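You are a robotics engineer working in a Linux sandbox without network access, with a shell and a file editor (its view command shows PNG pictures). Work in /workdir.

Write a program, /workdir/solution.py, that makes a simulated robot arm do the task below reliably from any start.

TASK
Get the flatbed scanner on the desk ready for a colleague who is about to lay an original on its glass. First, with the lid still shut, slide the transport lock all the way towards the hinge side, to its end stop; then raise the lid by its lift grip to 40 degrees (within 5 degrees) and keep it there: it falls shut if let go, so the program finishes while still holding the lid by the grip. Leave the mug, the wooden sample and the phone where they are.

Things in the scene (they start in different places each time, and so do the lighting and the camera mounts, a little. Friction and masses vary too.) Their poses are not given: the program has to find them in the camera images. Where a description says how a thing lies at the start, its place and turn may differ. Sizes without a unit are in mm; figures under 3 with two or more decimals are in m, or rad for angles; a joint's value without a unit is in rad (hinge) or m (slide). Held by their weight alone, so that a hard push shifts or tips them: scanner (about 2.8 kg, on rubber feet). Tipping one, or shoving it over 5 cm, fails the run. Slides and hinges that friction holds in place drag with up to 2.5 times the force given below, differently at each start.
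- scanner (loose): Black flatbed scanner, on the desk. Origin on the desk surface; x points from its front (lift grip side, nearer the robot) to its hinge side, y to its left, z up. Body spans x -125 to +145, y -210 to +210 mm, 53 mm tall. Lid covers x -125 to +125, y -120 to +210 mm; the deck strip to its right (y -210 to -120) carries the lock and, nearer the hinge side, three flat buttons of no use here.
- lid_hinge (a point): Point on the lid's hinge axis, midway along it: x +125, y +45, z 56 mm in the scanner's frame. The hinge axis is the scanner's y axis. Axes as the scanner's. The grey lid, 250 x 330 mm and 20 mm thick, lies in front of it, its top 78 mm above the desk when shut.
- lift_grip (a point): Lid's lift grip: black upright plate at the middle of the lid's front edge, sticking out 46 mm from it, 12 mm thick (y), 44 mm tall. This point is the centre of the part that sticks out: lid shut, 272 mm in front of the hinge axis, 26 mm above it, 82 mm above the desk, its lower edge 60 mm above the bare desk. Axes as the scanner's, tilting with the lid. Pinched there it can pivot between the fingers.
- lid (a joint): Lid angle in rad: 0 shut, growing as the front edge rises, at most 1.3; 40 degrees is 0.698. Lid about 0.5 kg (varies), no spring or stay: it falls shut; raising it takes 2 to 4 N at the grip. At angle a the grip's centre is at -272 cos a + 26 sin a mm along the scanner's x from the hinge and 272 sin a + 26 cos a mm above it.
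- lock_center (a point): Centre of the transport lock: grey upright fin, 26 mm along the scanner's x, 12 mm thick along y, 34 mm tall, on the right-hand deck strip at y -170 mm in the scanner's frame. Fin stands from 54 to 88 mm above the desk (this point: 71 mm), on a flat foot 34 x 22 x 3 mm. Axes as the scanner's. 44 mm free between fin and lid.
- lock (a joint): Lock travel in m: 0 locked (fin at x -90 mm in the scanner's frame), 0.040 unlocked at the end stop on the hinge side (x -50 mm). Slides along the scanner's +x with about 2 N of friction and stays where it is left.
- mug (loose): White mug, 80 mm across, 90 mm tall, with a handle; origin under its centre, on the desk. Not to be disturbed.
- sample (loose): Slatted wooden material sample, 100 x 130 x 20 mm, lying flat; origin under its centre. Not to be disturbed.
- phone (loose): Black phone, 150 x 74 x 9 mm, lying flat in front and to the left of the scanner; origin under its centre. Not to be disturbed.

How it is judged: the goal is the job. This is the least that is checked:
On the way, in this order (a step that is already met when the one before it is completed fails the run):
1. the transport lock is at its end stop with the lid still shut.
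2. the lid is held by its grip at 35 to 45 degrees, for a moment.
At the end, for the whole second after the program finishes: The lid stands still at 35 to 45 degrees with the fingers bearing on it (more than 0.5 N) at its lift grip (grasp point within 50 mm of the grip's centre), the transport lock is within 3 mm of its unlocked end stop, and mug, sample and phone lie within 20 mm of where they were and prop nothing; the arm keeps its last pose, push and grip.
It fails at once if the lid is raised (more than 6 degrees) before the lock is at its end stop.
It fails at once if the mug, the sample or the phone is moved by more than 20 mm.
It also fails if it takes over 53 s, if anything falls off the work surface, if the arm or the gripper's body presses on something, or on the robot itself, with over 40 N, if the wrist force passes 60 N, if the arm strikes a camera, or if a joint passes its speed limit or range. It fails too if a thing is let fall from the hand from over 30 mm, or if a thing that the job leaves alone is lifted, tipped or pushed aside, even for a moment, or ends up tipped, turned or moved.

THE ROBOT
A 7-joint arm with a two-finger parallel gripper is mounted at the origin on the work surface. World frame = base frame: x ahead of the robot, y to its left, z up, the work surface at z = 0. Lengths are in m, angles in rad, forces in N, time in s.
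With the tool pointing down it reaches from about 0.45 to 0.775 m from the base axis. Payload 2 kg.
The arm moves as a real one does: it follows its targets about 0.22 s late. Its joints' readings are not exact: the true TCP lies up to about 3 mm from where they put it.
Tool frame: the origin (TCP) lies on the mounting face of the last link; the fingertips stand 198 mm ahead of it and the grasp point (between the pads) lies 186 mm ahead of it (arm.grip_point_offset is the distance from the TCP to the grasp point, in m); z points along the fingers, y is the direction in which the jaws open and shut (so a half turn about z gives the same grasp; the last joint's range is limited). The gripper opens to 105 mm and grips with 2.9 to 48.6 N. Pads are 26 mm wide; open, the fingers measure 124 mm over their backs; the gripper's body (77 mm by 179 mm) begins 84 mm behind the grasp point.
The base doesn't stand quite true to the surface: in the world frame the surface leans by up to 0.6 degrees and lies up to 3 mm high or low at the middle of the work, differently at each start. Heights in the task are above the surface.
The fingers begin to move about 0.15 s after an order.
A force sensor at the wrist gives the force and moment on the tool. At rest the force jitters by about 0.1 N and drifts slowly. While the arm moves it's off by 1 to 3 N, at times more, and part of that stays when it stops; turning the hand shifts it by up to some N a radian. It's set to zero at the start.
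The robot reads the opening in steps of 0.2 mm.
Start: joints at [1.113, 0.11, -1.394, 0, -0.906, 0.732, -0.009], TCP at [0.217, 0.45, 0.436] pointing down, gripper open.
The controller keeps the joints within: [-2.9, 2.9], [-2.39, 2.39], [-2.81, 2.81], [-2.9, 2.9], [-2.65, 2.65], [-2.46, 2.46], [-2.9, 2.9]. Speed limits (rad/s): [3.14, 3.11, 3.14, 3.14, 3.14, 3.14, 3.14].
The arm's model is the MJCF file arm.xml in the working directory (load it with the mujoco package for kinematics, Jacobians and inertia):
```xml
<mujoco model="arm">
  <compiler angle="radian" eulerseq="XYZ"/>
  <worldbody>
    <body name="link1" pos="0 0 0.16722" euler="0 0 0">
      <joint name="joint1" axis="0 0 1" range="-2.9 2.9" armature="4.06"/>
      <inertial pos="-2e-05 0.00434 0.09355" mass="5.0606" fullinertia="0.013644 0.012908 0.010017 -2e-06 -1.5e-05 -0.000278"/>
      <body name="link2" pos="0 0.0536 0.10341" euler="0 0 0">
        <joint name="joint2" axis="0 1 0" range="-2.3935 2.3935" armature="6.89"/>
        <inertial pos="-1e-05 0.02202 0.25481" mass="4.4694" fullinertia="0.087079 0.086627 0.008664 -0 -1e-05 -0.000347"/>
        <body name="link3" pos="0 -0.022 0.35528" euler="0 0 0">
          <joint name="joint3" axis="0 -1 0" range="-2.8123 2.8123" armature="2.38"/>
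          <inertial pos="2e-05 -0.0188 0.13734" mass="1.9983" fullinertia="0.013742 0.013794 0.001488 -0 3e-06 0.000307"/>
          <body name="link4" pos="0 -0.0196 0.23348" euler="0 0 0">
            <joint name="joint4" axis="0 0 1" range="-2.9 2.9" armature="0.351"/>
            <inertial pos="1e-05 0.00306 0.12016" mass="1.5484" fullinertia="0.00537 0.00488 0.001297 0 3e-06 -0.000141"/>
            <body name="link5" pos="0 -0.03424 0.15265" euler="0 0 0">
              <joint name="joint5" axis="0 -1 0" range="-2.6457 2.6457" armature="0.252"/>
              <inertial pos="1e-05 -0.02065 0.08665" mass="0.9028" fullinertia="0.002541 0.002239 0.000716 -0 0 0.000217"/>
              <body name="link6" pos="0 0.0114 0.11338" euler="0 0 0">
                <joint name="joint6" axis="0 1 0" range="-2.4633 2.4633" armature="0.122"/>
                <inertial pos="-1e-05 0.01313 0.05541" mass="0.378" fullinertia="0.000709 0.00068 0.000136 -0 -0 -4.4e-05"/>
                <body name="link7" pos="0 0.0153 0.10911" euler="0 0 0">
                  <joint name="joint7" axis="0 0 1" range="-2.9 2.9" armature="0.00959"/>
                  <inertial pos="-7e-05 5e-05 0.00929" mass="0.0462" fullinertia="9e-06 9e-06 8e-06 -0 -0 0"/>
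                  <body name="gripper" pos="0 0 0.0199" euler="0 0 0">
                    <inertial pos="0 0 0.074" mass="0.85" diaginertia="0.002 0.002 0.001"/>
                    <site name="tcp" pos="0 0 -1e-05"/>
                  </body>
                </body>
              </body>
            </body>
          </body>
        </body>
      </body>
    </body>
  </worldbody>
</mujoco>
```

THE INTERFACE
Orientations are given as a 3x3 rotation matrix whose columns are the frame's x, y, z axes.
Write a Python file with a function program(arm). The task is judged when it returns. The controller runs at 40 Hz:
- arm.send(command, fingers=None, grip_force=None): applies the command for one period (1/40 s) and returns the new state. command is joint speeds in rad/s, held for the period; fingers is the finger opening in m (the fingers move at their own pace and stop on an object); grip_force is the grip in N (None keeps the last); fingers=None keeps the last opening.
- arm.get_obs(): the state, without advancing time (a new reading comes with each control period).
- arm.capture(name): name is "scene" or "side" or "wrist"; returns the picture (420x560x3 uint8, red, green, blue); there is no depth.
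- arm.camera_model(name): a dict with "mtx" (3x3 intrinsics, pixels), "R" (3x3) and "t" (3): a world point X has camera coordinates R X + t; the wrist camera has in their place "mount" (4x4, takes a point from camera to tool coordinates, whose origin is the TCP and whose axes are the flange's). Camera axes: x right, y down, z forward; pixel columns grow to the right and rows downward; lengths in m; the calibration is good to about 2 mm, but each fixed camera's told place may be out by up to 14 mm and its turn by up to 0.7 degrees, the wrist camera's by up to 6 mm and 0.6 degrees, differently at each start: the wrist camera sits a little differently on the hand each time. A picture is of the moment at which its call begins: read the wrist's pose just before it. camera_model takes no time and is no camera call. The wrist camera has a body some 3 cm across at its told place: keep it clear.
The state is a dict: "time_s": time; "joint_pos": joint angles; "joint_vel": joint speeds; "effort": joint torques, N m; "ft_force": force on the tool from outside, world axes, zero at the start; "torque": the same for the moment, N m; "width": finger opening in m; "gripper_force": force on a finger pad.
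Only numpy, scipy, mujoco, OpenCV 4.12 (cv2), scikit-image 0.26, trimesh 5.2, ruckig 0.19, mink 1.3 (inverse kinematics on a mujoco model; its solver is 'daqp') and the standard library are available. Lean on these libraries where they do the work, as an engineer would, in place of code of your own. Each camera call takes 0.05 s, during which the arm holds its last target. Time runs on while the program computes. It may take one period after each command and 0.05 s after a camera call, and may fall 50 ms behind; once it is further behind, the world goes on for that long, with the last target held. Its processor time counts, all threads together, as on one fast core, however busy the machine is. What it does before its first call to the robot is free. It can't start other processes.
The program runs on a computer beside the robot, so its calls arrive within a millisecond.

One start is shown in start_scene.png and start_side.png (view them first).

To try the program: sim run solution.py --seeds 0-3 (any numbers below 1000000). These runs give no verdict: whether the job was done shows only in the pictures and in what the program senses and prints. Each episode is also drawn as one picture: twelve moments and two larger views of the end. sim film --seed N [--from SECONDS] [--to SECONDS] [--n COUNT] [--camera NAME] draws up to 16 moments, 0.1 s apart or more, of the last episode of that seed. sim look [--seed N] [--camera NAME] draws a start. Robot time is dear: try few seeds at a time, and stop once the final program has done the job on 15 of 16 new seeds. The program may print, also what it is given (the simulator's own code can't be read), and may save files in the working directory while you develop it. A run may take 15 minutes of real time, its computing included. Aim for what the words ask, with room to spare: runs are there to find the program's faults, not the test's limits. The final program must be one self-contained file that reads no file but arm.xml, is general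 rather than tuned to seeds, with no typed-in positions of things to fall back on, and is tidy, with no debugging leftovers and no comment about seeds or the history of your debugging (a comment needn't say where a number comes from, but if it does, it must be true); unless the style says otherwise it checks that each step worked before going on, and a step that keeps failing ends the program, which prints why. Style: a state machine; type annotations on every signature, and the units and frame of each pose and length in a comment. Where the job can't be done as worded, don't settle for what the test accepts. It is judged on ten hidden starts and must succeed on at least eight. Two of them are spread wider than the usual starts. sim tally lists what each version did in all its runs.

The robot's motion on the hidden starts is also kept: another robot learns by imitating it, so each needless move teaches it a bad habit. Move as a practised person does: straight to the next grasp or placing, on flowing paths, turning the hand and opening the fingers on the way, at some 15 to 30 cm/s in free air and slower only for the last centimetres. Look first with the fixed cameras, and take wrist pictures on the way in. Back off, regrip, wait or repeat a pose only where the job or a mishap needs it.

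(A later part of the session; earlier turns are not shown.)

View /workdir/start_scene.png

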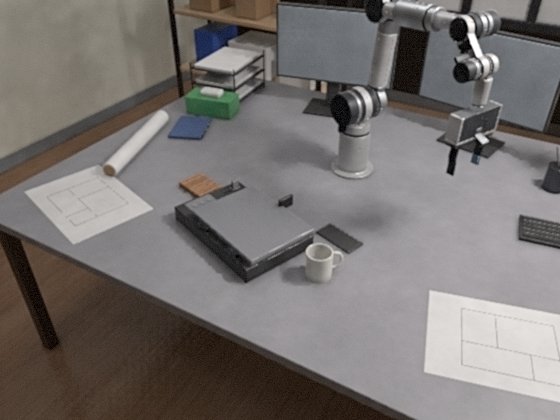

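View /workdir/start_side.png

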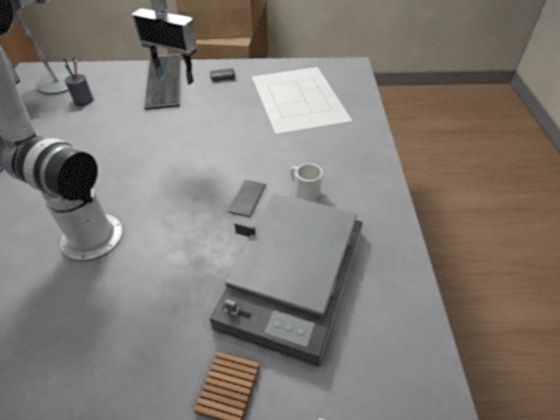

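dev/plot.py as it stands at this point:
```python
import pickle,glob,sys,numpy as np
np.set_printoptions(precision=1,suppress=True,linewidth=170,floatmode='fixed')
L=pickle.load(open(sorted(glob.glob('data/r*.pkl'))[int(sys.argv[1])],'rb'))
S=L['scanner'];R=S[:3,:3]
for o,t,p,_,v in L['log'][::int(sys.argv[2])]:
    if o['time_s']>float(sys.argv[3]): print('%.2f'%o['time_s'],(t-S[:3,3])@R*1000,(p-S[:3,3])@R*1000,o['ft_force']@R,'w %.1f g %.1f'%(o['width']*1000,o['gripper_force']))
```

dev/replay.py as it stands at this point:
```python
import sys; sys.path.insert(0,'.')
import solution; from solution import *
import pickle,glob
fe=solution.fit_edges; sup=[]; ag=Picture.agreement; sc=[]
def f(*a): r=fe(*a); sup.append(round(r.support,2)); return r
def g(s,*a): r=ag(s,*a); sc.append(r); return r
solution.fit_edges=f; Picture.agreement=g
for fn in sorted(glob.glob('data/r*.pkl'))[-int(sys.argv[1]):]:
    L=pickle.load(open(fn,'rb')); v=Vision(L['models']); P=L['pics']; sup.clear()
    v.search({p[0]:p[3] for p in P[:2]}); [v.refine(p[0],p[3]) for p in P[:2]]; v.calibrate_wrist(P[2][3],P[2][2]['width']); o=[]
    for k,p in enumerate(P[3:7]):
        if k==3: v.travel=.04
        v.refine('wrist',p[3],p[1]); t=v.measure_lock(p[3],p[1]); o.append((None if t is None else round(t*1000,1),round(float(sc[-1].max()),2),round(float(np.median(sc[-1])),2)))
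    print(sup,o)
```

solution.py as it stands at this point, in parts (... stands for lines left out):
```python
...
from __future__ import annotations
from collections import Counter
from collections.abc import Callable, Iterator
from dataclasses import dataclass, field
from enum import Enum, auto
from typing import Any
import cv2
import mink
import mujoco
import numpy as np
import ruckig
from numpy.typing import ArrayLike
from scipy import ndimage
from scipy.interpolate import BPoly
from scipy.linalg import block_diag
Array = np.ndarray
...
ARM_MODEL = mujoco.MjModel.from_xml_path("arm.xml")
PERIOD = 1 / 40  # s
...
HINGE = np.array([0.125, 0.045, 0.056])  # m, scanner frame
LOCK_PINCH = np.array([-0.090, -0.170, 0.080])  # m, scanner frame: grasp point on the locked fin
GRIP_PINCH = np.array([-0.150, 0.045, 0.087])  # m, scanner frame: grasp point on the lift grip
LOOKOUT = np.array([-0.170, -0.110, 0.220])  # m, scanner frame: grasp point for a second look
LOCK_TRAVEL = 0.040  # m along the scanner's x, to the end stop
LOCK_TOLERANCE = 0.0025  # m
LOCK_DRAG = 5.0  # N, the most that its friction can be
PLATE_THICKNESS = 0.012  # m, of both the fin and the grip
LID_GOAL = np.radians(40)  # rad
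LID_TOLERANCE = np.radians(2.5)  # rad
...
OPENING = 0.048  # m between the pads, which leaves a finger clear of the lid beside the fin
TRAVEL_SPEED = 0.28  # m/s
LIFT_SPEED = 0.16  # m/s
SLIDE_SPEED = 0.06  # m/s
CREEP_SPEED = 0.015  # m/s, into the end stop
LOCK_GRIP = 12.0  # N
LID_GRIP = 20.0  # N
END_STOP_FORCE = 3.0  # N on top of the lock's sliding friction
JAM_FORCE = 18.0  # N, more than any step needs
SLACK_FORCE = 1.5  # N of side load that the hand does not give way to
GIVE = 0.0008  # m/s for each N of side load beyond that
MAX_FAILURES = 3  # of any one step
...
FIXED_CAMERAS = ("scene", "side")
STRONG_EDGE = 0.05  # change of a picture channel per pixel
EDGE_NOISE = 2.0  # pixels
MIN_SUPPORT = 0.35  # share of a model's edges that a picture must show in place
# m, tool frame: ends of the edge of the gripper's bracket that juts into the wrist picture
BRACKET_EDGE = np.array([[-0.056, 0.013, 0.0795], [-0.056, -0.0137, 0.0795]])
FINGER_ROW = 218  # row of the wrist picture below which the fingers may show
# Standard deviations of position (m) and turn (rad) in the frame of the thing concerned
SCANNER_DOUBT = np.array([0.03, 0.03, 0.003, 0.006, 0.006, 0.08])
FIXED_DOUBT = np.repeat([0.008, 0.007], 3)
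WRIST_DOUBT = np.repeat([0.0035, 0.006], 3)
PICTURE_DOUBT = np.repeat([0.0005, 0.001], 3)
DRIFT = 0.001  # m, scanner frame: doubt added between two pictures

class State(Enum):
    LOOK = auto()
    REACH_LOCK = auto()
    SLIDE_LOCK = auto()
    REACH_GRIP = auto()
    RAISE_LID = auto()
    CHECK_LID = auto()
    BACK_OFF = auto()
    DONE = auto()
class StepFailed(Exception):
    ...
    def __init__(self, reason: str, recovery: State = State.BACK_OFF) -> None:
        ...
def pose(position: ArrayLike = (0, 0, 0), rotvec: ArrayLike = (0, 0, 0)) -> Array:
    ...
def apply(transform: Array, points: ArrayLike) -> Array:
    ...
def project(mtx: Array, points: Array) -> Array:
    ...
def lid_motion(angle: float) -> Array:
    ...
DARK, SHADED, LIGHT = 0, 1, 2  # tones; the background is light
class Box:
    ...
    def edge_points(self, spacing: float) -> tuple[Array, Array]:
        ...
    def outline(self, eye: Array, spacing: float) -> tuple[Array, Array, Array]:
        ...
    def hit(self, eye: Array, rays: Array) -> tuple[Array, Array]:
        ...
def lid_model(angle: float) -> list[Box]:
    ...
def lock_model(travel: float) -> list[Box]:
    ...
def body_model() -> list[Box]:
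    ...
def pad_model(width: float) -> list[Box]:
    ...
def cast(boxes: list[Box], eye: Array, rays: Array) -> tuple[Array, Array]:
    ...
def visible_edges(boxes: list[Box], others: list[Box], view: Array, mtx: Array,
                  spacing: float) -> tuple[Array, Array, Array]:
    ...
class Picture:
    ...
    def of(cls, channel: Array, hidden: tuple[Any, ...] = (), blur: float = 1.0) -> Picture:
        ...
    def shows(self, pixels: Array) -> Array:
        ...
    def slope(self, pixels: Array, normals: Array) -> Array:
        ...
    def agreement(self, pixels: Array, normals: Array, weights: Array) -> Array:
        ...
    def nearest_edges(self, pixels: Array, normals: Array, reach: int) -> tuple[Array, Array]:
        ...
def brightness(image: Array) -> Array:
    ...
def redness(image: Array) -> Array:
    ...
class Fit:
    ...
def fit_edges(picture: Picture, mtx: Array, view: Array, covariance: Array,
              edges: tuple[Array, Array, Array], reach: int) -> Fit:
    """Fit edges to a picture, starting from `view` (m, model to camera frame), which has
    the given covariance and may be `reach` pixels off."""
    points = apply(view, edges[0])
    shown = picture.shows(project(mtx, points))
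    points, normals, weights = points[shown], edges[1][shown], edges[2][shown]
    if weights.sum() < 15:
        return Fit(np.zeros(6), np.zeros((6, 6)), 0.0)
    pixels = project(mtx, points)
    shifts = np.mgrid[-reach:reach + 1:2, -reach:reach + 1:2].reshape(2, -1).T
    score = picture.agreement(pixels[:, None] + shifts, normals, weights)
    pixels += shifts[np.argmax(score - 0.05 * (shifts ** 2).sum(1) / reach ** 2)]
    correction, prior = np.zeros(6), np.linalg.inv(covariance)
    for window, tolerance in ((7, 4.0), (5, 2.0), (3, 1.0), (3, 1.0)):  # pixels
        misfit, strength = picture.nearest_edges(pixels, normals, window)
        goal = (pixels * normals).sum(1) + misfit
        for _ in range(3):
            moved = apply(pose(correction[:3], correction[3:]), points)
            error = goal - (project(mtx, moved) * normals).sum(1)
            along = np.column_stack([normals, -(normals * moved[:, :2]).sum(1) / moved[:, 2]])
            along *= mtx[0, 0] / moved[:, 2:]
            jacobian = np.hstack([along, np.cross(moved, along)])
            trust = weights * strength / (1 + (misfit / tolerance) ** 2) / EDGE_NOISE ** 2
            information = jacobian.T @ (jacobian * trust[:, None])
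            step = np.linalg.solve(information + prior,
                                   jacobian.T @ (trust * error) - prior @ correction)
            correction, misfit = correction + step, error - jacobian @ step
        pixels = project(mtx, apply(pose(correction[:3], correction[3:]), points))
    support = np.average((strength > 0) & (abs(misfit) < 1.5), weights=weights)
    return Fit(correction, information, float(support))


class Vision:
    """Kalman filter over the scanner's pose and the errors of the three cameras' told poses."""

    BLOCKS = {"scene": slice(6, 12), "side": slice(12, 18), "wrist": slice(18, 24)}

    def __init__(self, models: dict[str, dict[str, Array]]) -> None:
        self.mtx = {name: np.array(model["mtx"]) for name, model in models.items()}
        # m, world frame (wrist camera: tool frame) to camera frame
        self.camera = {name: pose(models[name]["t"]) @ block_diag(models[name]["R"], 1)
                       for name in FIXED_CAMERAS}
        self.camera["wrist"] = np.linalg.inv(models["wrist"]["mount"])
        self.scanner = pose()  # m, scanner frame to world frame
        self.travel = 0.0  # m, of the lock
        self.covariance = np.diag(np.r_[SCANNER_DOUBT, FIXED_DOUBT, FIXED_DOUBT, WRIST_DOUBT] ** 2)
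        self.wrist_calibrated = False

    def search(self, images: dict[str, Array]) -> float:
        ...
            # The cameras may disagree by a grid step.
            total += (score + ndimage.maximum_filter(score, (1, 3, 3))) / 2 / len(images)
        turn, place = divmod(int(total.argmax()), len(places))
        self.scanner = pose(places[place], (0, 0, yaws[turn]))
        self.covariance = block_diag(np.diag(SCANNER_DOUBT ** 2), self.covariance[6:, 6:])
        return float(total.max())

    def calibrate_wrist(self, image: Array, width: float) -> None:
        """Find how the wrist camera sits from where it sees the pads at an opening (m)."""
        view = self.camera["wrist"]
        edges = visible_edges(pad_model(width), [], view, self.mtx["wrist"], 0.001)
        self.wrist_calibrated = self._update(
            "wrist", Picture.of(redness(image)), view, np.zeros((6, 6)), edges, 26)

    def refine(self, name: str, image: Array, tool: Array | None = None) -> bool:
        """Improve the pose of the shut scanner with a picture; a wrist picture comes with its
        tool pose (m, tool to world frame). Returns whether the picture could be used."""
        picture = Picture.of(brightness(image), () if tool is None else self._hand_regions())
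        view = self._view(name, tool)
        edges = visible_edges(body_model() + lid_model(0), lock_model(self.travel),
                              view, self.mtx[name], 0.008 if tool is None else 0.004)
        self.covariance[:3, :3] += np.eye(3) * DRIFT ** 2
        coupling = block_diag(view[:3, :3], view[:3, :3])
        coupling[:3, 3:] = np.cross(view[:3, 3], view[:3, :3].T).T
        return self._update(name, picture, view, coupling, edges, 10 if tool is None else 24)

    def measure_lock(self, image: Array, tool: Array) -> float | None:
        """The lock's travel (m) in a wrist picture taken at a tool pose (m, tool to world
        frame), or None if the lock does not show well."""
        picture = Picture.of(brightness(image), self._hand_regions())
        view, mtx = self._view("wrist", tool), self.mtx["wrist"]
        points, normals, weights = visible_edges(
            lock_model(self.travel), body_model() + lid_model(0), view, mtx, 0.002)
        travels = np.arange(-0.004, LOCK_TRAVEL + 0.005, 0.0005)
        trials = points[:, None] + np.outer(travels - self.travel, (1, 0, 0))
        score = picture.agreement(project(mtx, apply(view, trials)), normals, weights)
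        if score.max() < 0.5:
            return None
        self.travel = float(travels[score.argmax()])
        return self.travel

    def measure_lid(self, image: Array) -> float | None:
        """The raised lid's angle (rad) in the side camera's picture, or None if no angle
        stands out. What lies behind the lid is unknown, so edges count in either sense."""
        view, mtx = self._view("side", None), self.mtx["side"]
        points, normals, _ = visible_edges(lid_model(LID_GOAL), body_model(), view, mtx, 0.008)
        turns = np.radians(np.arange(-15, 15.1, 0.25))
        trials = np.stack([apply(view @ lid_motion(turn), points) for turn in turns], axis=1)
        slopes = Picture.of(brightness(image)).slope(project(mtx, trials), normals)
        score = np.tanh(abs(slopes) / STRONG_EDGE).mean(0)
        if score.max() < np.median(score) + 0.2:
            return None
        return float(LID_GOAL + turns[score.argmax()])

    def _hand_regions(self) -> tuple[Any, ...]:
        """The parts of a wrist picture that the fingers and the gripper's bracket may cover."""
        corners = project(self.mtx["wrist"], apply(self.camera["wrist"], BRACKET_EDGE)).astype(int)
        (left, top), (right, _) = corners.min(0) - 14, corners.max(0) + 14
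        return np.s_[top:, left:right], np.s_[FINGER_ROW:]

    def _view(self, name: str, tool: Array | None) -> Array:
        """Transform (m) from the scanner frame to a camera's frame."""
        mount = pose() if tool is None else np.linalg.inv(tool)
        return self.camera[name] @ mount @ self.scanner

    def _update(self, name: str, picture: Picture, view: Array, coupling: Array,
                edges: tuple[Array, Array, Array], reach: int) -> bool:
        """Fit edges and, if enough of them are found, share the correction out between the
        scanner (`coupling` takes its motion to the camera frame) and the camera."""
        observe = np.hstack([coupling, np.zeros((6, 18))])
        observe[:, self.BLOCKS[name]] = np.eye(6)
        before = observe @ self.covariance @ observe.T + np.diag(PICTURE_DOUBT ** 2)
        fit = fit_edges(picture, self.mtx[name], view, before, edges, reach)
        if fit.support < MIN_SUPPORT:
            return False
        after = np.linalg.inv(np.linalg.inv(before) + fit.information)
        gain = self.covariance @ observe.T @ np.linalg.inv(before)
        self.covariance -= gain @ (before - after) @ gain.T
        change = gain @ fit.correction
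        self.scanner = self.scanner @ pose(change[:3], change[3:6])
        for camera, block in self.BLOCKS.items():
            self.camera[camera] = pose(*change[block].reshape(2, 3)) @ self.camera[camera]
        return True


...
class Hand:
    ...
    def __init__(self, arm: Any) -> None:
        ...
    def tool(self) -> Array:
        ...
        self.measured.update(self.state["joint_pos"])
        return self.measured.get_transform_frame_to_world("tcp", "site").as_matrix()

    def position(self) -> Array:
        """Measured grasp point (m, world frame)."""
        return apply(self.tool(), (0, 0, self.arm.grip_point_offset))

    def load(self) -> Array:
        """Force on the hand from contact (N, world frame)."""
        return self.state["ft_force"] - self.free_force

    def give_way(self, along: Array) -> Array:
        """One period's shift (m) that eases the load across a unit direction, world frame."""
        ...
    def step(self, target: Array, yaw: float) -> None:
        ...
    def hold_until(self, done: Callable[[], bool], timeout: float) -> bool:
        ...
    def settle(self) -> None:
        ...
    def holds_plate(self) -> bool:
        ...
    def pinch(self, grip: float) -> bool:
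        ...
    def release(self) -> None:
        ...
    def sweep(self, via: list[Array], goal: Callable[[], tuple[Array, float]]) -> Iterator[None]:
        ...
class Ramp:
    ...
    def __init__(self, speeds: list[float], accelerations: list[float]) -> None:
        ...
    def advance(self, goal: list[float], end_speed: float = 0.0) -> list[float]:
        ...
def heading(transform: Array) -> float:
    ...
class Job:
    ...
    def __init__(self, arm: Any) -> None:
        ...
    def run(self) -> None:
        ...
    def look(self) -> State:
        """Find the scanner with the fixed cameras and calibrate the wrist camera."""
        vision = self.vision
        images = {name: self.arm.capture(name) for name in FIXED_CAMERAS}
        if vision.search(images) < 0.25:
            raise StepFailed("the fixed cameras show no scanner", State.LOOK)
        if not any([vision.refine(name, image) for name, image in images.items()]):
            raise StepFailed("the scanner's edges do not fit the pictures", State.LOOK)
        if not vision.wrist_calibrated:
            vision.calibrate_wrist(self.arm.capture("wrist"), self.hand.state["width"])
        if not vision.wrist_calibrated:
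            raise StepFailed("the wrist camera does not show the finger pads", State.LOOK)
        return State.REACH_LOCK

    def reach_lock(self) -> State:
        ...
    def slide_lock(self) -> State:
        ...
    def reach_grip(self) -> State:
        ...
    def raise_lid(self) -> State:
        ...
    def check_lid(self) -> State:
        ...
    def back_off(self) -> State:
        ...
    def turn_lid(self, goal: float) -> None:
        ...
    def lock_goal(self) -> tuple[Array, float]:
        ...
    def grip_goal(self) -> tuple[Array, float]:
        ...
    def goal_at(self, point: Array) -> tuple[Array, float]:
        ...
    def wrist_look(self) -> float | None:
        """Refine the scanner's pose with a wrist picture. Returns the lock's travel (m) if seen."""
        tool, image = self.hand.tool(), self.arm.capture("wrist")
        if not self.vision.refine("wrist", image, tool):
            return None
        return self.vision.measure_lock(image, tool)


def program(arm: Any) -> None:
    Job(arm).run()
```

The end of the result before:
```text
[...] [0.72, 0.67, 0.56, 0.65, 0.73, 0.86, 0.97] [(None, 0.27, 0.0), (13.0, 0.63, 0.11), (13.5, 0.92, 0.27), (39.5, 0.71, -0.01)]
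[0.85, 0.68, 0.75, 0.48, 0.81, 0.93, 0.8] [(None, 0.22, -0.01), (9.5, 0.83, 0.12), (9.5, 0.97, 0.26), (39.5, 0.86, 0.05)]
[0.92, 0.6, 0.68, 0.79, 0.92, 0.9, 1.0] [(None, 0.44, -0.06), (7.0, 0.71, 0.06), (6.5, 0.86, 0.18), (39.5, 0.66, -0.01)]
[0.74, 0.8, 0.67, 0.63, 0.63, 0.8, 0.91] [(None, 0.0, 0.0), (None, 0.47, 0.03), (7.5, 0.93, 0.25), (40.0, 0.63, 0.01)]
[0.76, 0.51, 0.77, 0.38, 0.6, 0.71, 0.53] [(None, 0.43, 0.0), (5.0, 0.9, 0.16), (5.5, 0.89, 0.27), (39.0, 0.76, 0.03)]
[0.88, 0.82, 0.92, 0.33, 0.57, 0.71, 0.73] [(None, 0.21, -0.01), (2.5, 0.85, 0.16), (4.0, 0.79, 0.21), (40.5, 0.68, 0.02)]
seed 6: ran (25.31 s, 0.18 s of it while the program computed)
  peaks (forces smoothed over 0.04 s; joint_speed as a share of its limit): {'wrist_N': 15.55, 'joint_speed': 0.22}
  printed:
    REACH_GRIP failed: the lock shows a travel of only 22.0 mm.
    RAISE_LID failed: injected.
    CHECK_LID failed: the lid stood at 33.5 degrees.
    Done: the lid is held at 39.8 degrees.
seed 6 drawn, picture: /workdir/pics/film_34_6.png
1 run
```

```bash
cd /workdir; cat > dev/ov.py <<'E'
import sys; sys.path.insert(0,'.')
import solution; from solution import *
import pickle,glob
fe=solution.fit_edges; last=[]
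def f(*a): r=fe(*a); last[:]=[a,r]; return r
solution.fit_edges=f
cols=[]
for i in map(int,sys.argv[1:]):
    L=pickle.load(open(sorted(glob.glob('data/r*.pkl'))[i],'rb')); v=Vision(L['models']); P=L['pics']
    v.search({p[0]:p[3] for p in P[:2]}); [v.refine(p[0],p[3]) for p in P[:2]]; v.calibrate_wrist(P[2][3],P[2][2]['width']); col=[]
    for k,p in enumerate(P[3:7]):
        if k==3: v.travel=.04
        v.refine('wrist',p[3],p[1]); v.measure_lock(p[3],p[1])
        (pic,mtx,view,_,edges,_),fit=last
        T=pose(fit.correction[:3],fit.correction[3:])@view
        o=cv2.resize(p[3][:,:,::-1],None,fx=1.8,fy=1.8,interpolation=cv2.INTER_CUBIC)
        for q,c in zip(project(mtx,apply(T,edges[0])),edges[2]): cv2.circle(o,tuple(int(x) for x in ((q+.5)*1.8-.5)*4),4,(0,0,255) if c==1 else (0,255,0),-1,cv2.LINE_AA,2)
        col.append(o[:440])
    cols.append(np.vstack(col))
cv2.imwrite('pics/z.png',np.hstack(cols))
E
python dev/ov.py -2 -1; python dev/plot.py -2 4 3.8 | head -24;  python dev/plot.py -1 4 3.3 | head -26;python dev/plot.py -1 4 7.3 | head -26
```

View /workdir/pics/z.png

```text
3.87 [ -80.1 -171.8   81.1] [ -85.6 -171.1   88.5] [-0.8  0.6 -0.4] w 48.0 g 0.0
3.97 [ -80.1 -171.8   81.1] [ -82.6 -171.5   84.6] [-0.7  0.8  0.2] w 48.0 g 0.0
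4.07 [ -80.1 -171.8   81.1] [ -81.0 -171.6   83.1] [-0.9  0.2  0.2] w 44.2 g 0.0
4.17 [ -80.1 -171.8   81.1] [ -80.3 -171.7   82.6] [-1.0  0.4  0.3] w 29.1 g 0.0
4.27 [ -80.1 -171.8   81.1] [ -79.9 -171.5   82.3] [-1.4  8.7  2.4] w 12.1 g 6.8
4.37 [ -79.7 -171.3   81.3] [ -79.9 -171.5   82.2] [-3.3  8.2  4.4] w 12.1 g 12.0
4.47 [ -77.1 -170.8   81.5] [ -79.8 -171.4   82.2] [-3.7  8.2  3.9] w 12.1 g 12.0
4.57 [ -71.8 -170.3   81.7] [ -78.9 -171.5   82.3] [-3.7  8.7  2.7] w 12.1 g 12.0
4.67 [ -65.9 -169.7   81.9] [ -76.0 -171.5   82.3] [-4.0  9.8  1.8] w 12.1 g 12.0
4.77 [ -59.9 -169.0   82.0] [ -71.3 -171.6   82.3] [-4.2 10.0  1.0] w 11.9 g 12.0
4.87 [ -53.9 -168.4   82.0] [ -65.9 -171.6   82.3] [-3.7 10.3  1.1] w 11.9 g 12.0
4.97 [ -48.8 -167.7   82.0] [ -59.8 -171.6   82.3] [-3.5  6.3  0.3] w 11.9 g 12.0
5.07 [ -46.2 -167.5   82.0] [ -53.5 -171.5   82.4] [-4.2  2.8  0.2] w 11.9 g 12.0
5.17 [ -44.7 -167.6   82.0] [ -48.8 -171.4   82.4] [-3.3 -3.9 -0.5] w 11.9 g 12.0
5.27 [ -43.2 -167.9   82.0] [ -47.4 -171.4   82.4] [-6.9 -6.3  2.8] w 11.9 g 12.0
5.37 [ -43.2 -167.9   82.0] [ -47.3 -171.4   82.3] [-10.5  -6.5   5.4] w 11.9 g 12.0
5.47 [ -43.2 -167.9   82.0] [ -45.4 -171.1   82.5] [-0.4 -0.3  0.0] w 15.7 g 0.0
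5.57 [ -43.2 -167.9   82.6] [ -43.5 -170.1   83.1] [-0.9  0.5  0.1] w 30.8 g 0.0
5.67 [ -43.2 -167.7   86.6] [ -43.0 -169.3   83.1] [-1.1  0.5  0.1] w 45.0 g 0.0
5.77 [ -43.6 -166.9   94.9] [ -42.2 -168.8   83.7] [-0.9  0.0 -0.1] w 47.6 g 0.0
5.87 [ -45.0 -164.1  107.5] [ -40.9 -168.3   85.9] [ 0.1  0.1 -0.2] w 48.0 g 0.0
5.97 [ -48.3 -157.1  123.1] [ -43.1 -167.1   93.3] [-0.9  0.2 -0.7] w 48.0 g 0.0
6.07 [ -54.5 -144.1  139.5] [ -44.6 -163.7  106.4] [-0.7  0.0  0.3] w 48.0 g 0.0
6.17 [ -63.9 -124.5  154.0] [ -47.7 -156.3  122.1] [-0.5 -0.2  0.1] w 48.0 g 0.0
3.40 [ -82.4 -172.1   80.9] [ -86.4 -172.2   85.3] [ 0.7 -0.8  0.2] w 48.0 g 0.0
3.50 [ -82.4 -172.1   80.9] [ -84.2 -172.0   83.2] [ 0.7 -0.9  0.0] w 46.8 g 0.0
3.60 [ -82.4 -172.1   80.9] [ -83.0 -171.9   82.5] [-0.0 -0.8  0.3] w 33.2 g 0.0
3.70 [ -82.4 -172.1   80.9] [ -82.4 -171.8   82.1] [ 0.0 -1.0  0.4] w 16.3 g 0.0
3.80 [ -82.3 -172.4   81.1] [ -82.3 -172.5   82.0] [-3.9 -2.8  6.3] w 11.9 g 12.0
3.90 [ -80.3 -172.5   81.5] [ -82.3 -172.5   82.0] [-4.3 -3.2  6.1] w 11.9 g 12.0
4.00 [ -75.6 -172.7   81.8] [ -81.7 -172.5   82.1] [-4.4 -3.0  4.3] w 11.9 g 12.0
4.10 [ -69.7 -172.7   82.0] [ -79.3 -172.5   82.1] [-4.6 -1.3  2.1] w 11.9 g 12.0
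4.20 [ -63.7 -172.7   82.0] [ -75.3 -172.6   82.1] [-4.6 -0.1  0.7] w 11.9 g 12.0
4.30 [ -57.7 -172.8   82.0] [ -69.8 -172.6   82.2] [-4.7 -0.0  0.7] w 11.9 g 12.0
4.40 [ -51.9 -172.8   82.0] [ -63.8 -172.6   82.2] [-4.0  0.4 -0.2] w 11.9 g 12.0
4.50 [ -48.1 -172.8   82.0] [ -57.5 -172.5   82.2] [-4.1  0.4 -1.2] w 11.9 g 12.0
4.60 [ -46.3 -172.7   82.0] [ -52.1 -172.6   82.2] [-4.0  1.2 -1.4] w 11.9 g 12.0
4.70 [ -44.8 -172.6   81.9] [ -48.5 -172.6   82.2] [-3.8  1.3 -1.7] w 11.9 g 12.0
4.80 [ -43.3 -172.5   81.8] [ -46.0 -172.5   82.2] [-3.7  1.5 -1.9] w 11.9 g 12.0
4.90 [ -41.8 -172.4   81.8] [ -45.7 -172.6   82.2] [-7.5  2.9  1.1] w 11.9 g 12.0
5.00 [ -41.8 -172.4   81.8] [ -45.6 -172.6   82.1] [-9.9  1.8  4.1] w 11.9 g 12.0
5.10 [ -41.8 -172.4   81.8] [ -43.1 -172.5   82.5] [ 1.5 -0.6  1.0] w 15.7 g 0.0
5.20 [ -41.8 -172.4   82.4] [ -41.2 -172.6   83.3] [ 0.9 -0.9  0.4] w 30.8 g 0.0
5.30 [ -41.9 -172.2   86.3] [ -41.0 -172.6   83.2] [ 0.9 -0.9  0.2] w 45.0 g 0.0
5.40 [ -42.3 -171.4   94.7] [ -40.6 -172.5   83.5] [ 0.6 -1.0  0.2] w 47.6 g 0.0
5.50 [ -43.7 -168.5  107.2] [ -39.2 -172.2   85.7] [ 1.1 -0.7 -0.2] w 48.0 g 0.0
5.60 [ -47.1 -161.5  122.8] [ -41.2 -172.6   93.2] [ 0.8 -1.3 -1.4] w 48.0 g 0.0
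5.70 [ -53.4 -148.5  139.2] [ -42.4 -170.4  106.3] [ 0.8 -1.6  0.1] w 48.0 g 0.0
5.80 [ -62.8 -129.0  153.7] [ -45.8 -162.4  121.9] [ 0.7 -1.5  0.1] w 48.0 g 0.0
5.90 [ -74.2 -105.6  163.7] [ -52.0 -148.4  137.8] [ 0.9 -1.0 -0.2] w 48.0 g 0.0
7.35 [-150.0   45.0   87.0] [-149.1   45.0   88.8] [ 0.7 -0.9  0.2] w 33.2 g 0.0
7.45 [-150.0   45.0   87.0] [-149.2   45.1   88.4] [ 1.1 -0.4  0.9] w 16.3 g 2.9
7.55 [-150.0   44.7   87.0] [-149.3   44.1   88.2] [ 1.4 -8.6  9.5] w 12.1 g 19.9
7.65 [-149.8   44.3   88.3] [-149.3   44.2   88.3] [ 1.4 -8.7  9.3] w 12.1 g 19.9
7.75 [-149.3   43.8   92.4] [-149.3   44.2   88.2] [ 1.6 -8.4  9.3] w 12.1 g 19.9
7.85 [-148.3   43.3   99.5] [-149.3   44.2   88.3] [ 1.5 -8.6  9.3] w 12.1 g 19.9
7.95 [-146.5   42.9  109.4] [-149.3   44.2   88.5] [ 5.8 -6.5 -3.7] w 12.1 g 19.9
8.05 [-143.1   42.5  122.2] [-149.0   44.4   92.7] [ 7.8 -5.9 -5.0] w 12.1 g 20.0
8.15 [-138.5   42.2  137.0] [-147.9   44.3  101.9] [ 5.2 -4.5 -4.4] w 12.1 g 20.1
8.25 [-133.1   42.1  152.0] [-145.6   44.2  114.0] [ 1.6 -0.5 -4.7] w 12.1 g 20.1
8.35 [-127.1   42.1  166.8] [-141.5   44.1  130.0] [-1.5  0.2 -3.3] w 12.1 g 20.1
8.45 [-120.3   42.1  181.2] [-136.4   44.0  145.7] [-1.9 -0.6 -2.6] w 12.1 g 20.1
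8.55 [-112.7   42.1  195.1] [-130.2   43.9  161.5] [ 0.0 -3.1 -3.8] w 12.1 g 20.1
8.65 [-104.2   42.0  208.6] [-122.8   43.8  178.0] [ 1.9 -4.5 -4.3] w 12.1 g 20.0
8.75 [-94.8  41.8 221.5] [-115.2   43.7  192.5] [ 1.6 -4.5 -4.3] w 11.9 g 20.0
8.85 [-85.5  41.6 233.0] [-107.0   43.6  205.9] [ 0.8 -4.0 -4.2] w 11.9 g 20.0
8.95 [-77.5  41.5 241.9] [-98.1  43.6 218.7] [ 0.0 -3.5 -4.1] w 12.1 g 20.0
9.05 [-71.2  41.4 248.4] [-89.3  43.5 230.0] [-0.2 -3.8 -3.0] w 11.9 g 20.0
9.15 [-66.8  41.3 252.7] [-81.4  43.4 239.2] [ 0.1 -3.2 -3.3] w 11.9 g 20.0
9.25 [-64.6  41.2 254.8] [-75.0  43.3 246.1] [-0.5 -3.0 -2.7] w 11.9 g 20.0
9.35 [-64.1  41.2 255.2] [-70.3  43.3 251.0] [-1.1 -1.1 -2.3] w 11.9 g 20.0
9.45 [-64.1  41.2 255.2] [-67.0  43.2 254.1] [-3.1  1.1 -0.5] w 11.9 g 20.0
9.55 [-64.1  41.2 255.2] [-65.5  43.2 255.5] [-2.8  2.1 -0.6] w 11.9 g 20.0
9.65 [-64.1  41.2 255.2] [-65.0  43.2 255.9] [-3.2  3.7 -0.3] w 11.9 g 20.0
9.75 [-64.1  41.2 255.2] [-64.9  43.1 256.1] [-2.9  3.8 -1.0] w 11.9 g 20.0
10.05 [-64.1  41.2 255.2] [-64.8  43.1 256.1] [-2.2  4.4 -1.5] w 11.9 g 20.0
```

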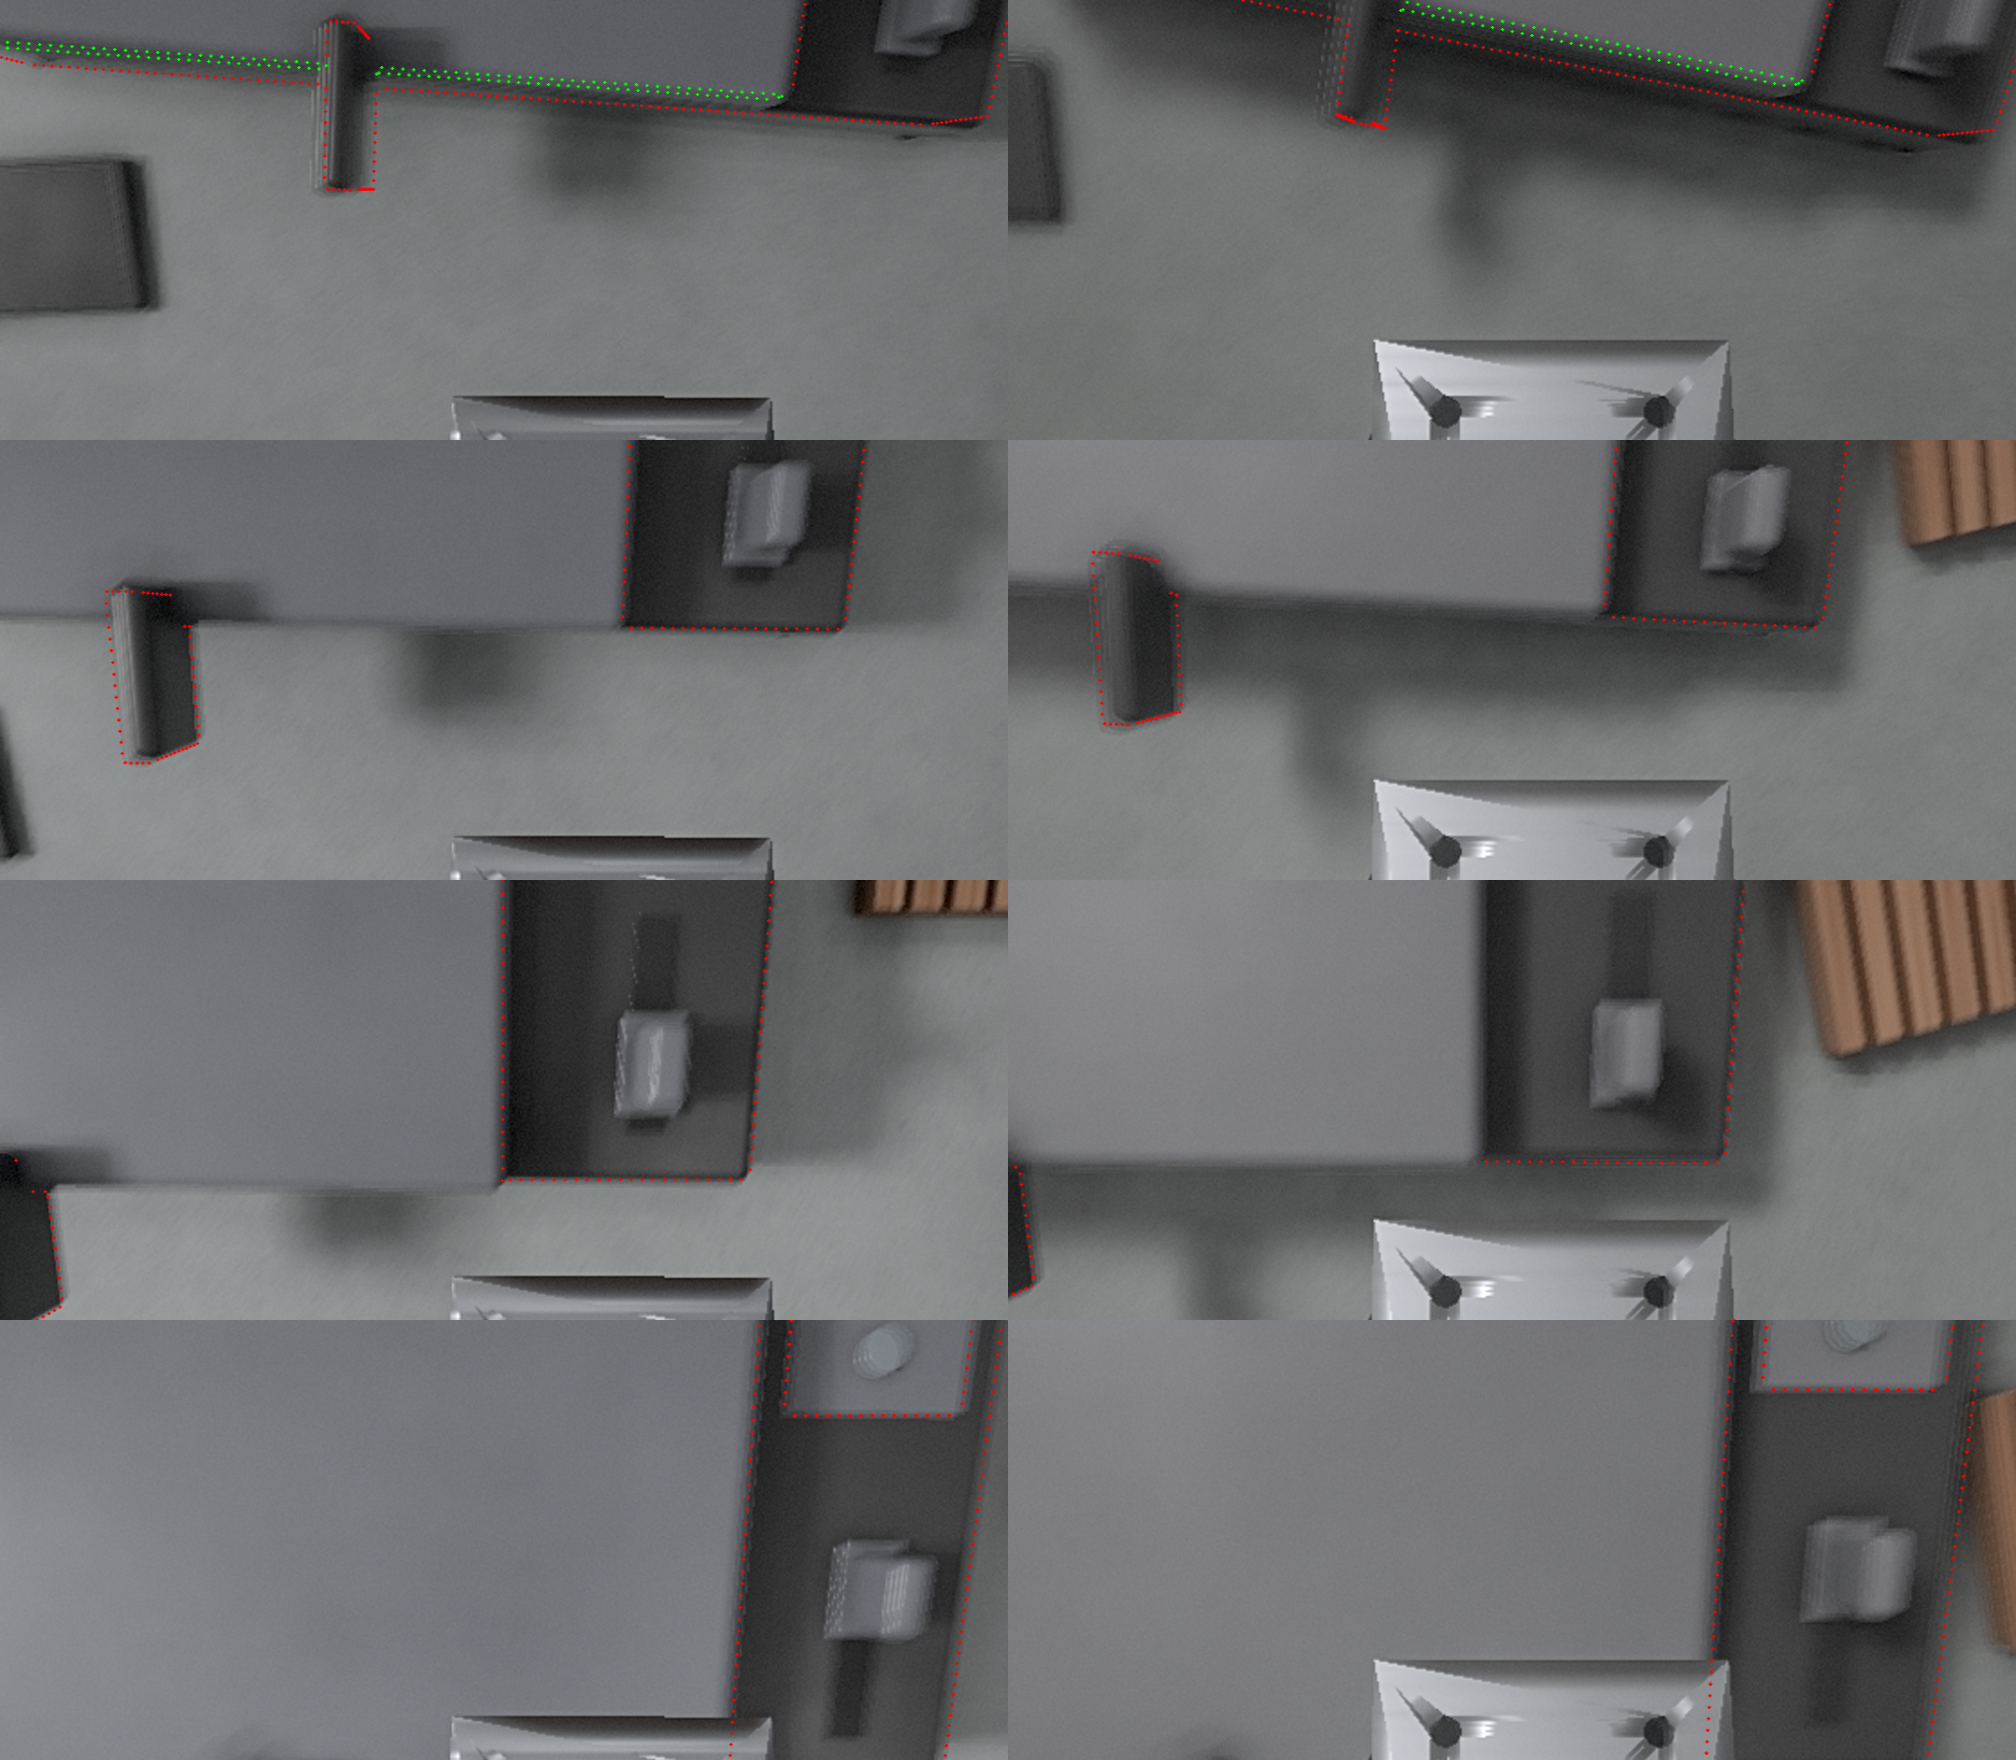

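```bash
cd /workdir; cp solution.py dev/v1.py; python - <<'E'
s=open('solution.py').read()
def between(a,b,new):
    global s
    i=s.index(a); j=s.index(b,i); s=s[:i]+new+s[j:]
def rep(a,b):
    global s
    assert s.count(a)==1,(a,s.count(a)); s=s.replace(a,b)
rep('''    """Kalman filter over the scanner's pose and the errors of the three cameras' told poses."""''',
'''    """Kalman filter over the scanner's pose, the errors of the three cameras' told poses and
    the wrist picture's delay (motion blur shows where the hand was a moment before)."""''')
rep('''        self.covariance = np.diag(np.r_[SCANNER_DOUBT, FIXED_DOUBT, FIXED_DOUBT, WRIST_DOUBT] ** 2)
''','''        self.delay = BLUR_DELAY  # s
        self.covariance = np.diag(
            np.r_[SCANNER_DOUBT, FIXED_DOUBT, FIXED_DOUBT, WRIST_DOUBT, BLUR_DELAY] ** 2)
''')
rep('''# Standard deviations''','''BLUR_DELAY = 0.005  # s: first guess at the wrist picture's delay, and the doubt about it
# Standard deviations''')
between('    def calibrate_wrist','    def measure_lid','''    def calibrate_wrist(self, image: Array, width: float) -> None:
        """Find how the wrist camera sits from where it sees the pads at an opening (m)."""
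        view = self.camera["wrist"]
        edges = visible_edges(pad_model(width), [], view, self.mtx["wrist"], 0.001)
        self.wrist_calibrated = self._update(
            "wrist", Picture.of(redness(image)), view, np.zeros((6, 25)), edges, 26)

    def see_fixed(self, name: str, image: Array) -> bool:
        """Improve the shut scanner's pose with a fixed camera's picture, if it can be used."""
        view = self.camera[name] @ self.scanner
        return self._fit_scanner(name, Picture.of(brightness(image)), view, np.zeros(3), 0.008, 10)

    def see_wrist(self, image: Array, tool: Array, velocity: Array) -> float | None:
        """Improve the shut scanner's pose with a wrist picture taken at a tool pose (m, tool to
        world frame) and velocity (m/s, world frame). Returns the lock's travel (m) if it shows."""
        picture = Picture.of(brightness(image), self._hand_regions())

        def view() -> Array:
            """Transform (m) from the scanner frame to the camera frame, as now estimated."""
            exposed = pose(-velocity * self.delay) @ tool
            return self.camera["wrist"] @ np.linalg.inv(exposed) @ self.scanner

        own_velocity = self.camera["wrist"][:3, :3] @ tool[:3, :3].T @ velocity
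        if not self._fit_scanner("wrist", picture, view(), own_velocity, 0.004, 24):
            return None
        return self._measure_lock(picture, view())

''')
rep('''view, mtx = self._view("side", None), self.mtx["side"]''','''view, mtx = self.camera["side"] @ self.scanner, self.mtx["side"]''')
between('    def _view(','        observe[:, self.BLOCKS','''    def _measure_lock(self, picture: Picture, view: Array) -> float | None:
        """The lock's travel (m) in a wrist picture; `view` takes scanner to camera frame (m)."""
        mtx = self.mtx["wrist"]
        points, normals, weights = visible_edges(
            lock_model(self.travel), body_model() + lid_model(0), view, mtx, 0.002)
        travels = np.arange(-0.004, LOCK_TRAVEL + 0.005, 0.0005)
        trials = points[:, None] + np.outer(travels - self.travel, (1, 0, 0))
        score = picture.agreement(project(mtx, apply(view, trials)), normals, weights)
        if score.max() < 0.5:
            return None
        self.travel = float(travels[score.argmax()])
        return self.travel

    def _fit_scanner(self, name: str, picture: Picture, view: Array, velocity: Array,
                     spacing: float, reach: int) -> bool:
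        """Update the filter with edge points `spacing` (m) apart. `view` takes scanner to camera
        frame (m); the camera moves at `velocity` (m/s, camera frame)."""
        edges = visible_edges(body_model() + lid_model(0), lock_model(self.travel),
                              view, self.mtx[name], spacing)
        self.covariance[:3, :3] += np.eye(3) * DRIFT ** 2
        observe = np.zeros((6, 25))
        observe[:3, :3] = observe[3:, 3:6] = view[:3, :3]
        observe[:3, 3:6] = np.cross(view[:3, 3], view[:3, :3].T).T
        observe[:3, -1] = velocity
        return self._update(name, picture, view, observe, edges, reach)

    def _update(self, name: str, picture: Picture, view: Array, observe: Array,
                edges: tuple[Array, Array, Array], reach: int) -> bool:
        """Fit edges from `view` (m, model to camera frame) and, if enough are found, share the
        correction out. `observe` says how all but the camera's own error would show in it."""
''')
rep('''        for camera, block in self.BLOCKS''','''        self.delay += change[-1]
        for camera, block in self.BLOCKS''')
rep("vision.refine(name, image)","vision.see_fixed(name, image)")
between('        tool, image = self.hand.tool()','\n\ndef program','''        tool, velocity = self.hand.tool(), self.hand.velocity()
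        return self.vision.see_wrist(self.arm.capture("wrist"), tool, velocity)
''')
rep('''    def load(self)''','''    def velocity(self) -> Array:
        """Measured velocity of the TCP (m/s, world frame)."""
        turn = self.tool()[:3, :3]
        return turn @ self.measured.get_frame_jacobian("tcp", "site")[:3] @ self.state["joint_vel"]

    def load(self)''')
open('solution.py','w').write(s)
E
cat > dev/replay.py <<'E'
import sys; sys.path.insert(0,'.')
import solution; from solution import *
import pickle,glob
np.set_printoptions(precision=1,suppress=True,linewidth=200,floatmode='fixed')
class A:
    grip_point_offset=.1862
    def __init__(s,o): s.o=o
    def get_obs(s): return s.o
for fn in sorted(glob.glob('data/r*.pkl'))[-int(sys.argv[1]):]:
  L=pickle.load(open(fn,'rb')); P=L['pics']
  # hand position while it holds the fin against the end stop
  i=next(i for i,l in enumerate(L['log']) if l[0]['gripper_force']>5); i=next(k for k in range(i+3,999) if L['log'][k][0]['gripper_force']<1)-2
  stop=L['log'][i][2]
  for bd in (1e-6,.005):
    solution.BLUR_DELAY=bd
    v=Vision(L['models'])
    v.search({p[0]:p[3] for p in P[:2]}); [v.see_fixed(p[0],p[3]) for p in P[:2]]; v.calibrate_wrist(P[2][3],P[2][2]['width']); o=[]
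    for k,p in enumerate(P[3:7]):
        if k==3: v.travel=.04
        h=Hand(A(p[2])); t=v.see_wrist(p[3],h.tool(),h.velocity())
        if k>1: o+=[apply(np.linalg.inv(v.scanner),stop)*1000,'tr',t and round(t*1000,1),'delay %.1f'%(v.delay*1000),'v %.2f'%np.linalg.norm(h.velocity())]
    print(*o)
  print()
E
python dev/replay.py 8; awk 'length>100' solution.py
```

```text
[ -48.8 -171.9   78.0] tr 5.5 delay 0.0 v 0.25 [ -49.6 -170.9   78.3] tr None delay 0.0 v 0.27
[ -48.9 -172.5   77.6] tr 5.0 delay 3.4 v 0.25 [ -49.6 -171.1   78.4] tr None delay -1.3 v 0.27

[ -49.3 -170.4   78.4] tr 9.5 delay 0.0 v 0.25 [ -49.7 -169.4   78.6] tr 39.0 delay 0.0 v 0.28
[ -48.3 -171.4   77.7] tr 9.5 delay 5.2 v 0.25 [ -49.3 -169.7   78.6] tr 39.0 delay -0.9 v 0.28

[ -50.5 -170.8   78.9] tr 13.5 delay 0.0 v 0.24 [ -49.9 -170.7   79.6] tr 39.5 delay 0.0 v 0.28
[ -49.4 -171.4   78.5] tr 13.5 delay 4.3 v 0.24 [ -49.6 -170.5   79.2] tr 40.0 delay 2.0 v 0.28

[ -49.4 -170.2   78.2] tr 9.5 delay 0.0 v 0.25 [ -49.2 -170.2   78.5] tr 39.5 delay 0.0 v 0.28
[ -48.3 -171.2   77.7] tr 9.5 delay 5.8 v 0.25 [ -49.2 -170.2   78.1] tr 39.5 delay 1.9 v 0.28

[ -50.1 -170.1   81.5] tr 6.5 delay 0.0 v 0.22 [ -50.5 -169.8   81.6] tr 39.5 delay 0.0 v 0.29
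[ -49.8 -170.9   81.0] tr 6.5 delay 4.4 v 0.22 [ -50.5 -169.8   81.6] tr 39.5 delay 0.2 v 0.29

[ -50.2 -170.2   81.3] tr 7.5 delay 0.0 v 0.24 [ -50.3 -169.6   82.0] tr 40.0 delay 0.0 v 0.28
[ -49.2 -171.0   81.0] tr 7.5 delay 6.0 v 0.24 [ -50.4 -169.5   82.0] tr 40.0 delay 0.4 v 0.28

[ -51.7 -169.4   81.1] tr 5.5 delay 0.0 v 0.24 [ -47.4 -171.4   82.2] tr 39.0 delay 0.0 v 0.28
[ -49.8 -170.2   81.0] tr 6.0 delay 9.9 v 0.24 [ -47.7 -170.1   80.6] tr 40.0 delay 13.6 v 0.28

[ -49.1 -170.4   81.2] tr 4.0 delay 0.0 v 0.24 [ -45.6 -172.6   82.1] tr 40.5 delay 0.0 v 0.27
[ -48.0 -170.6   82.9] tr 4.5 delay 6.3 v 0.24 [ -45.9 -170.9   82.1] tr 41.0 delay 10.5 v 0.27
```

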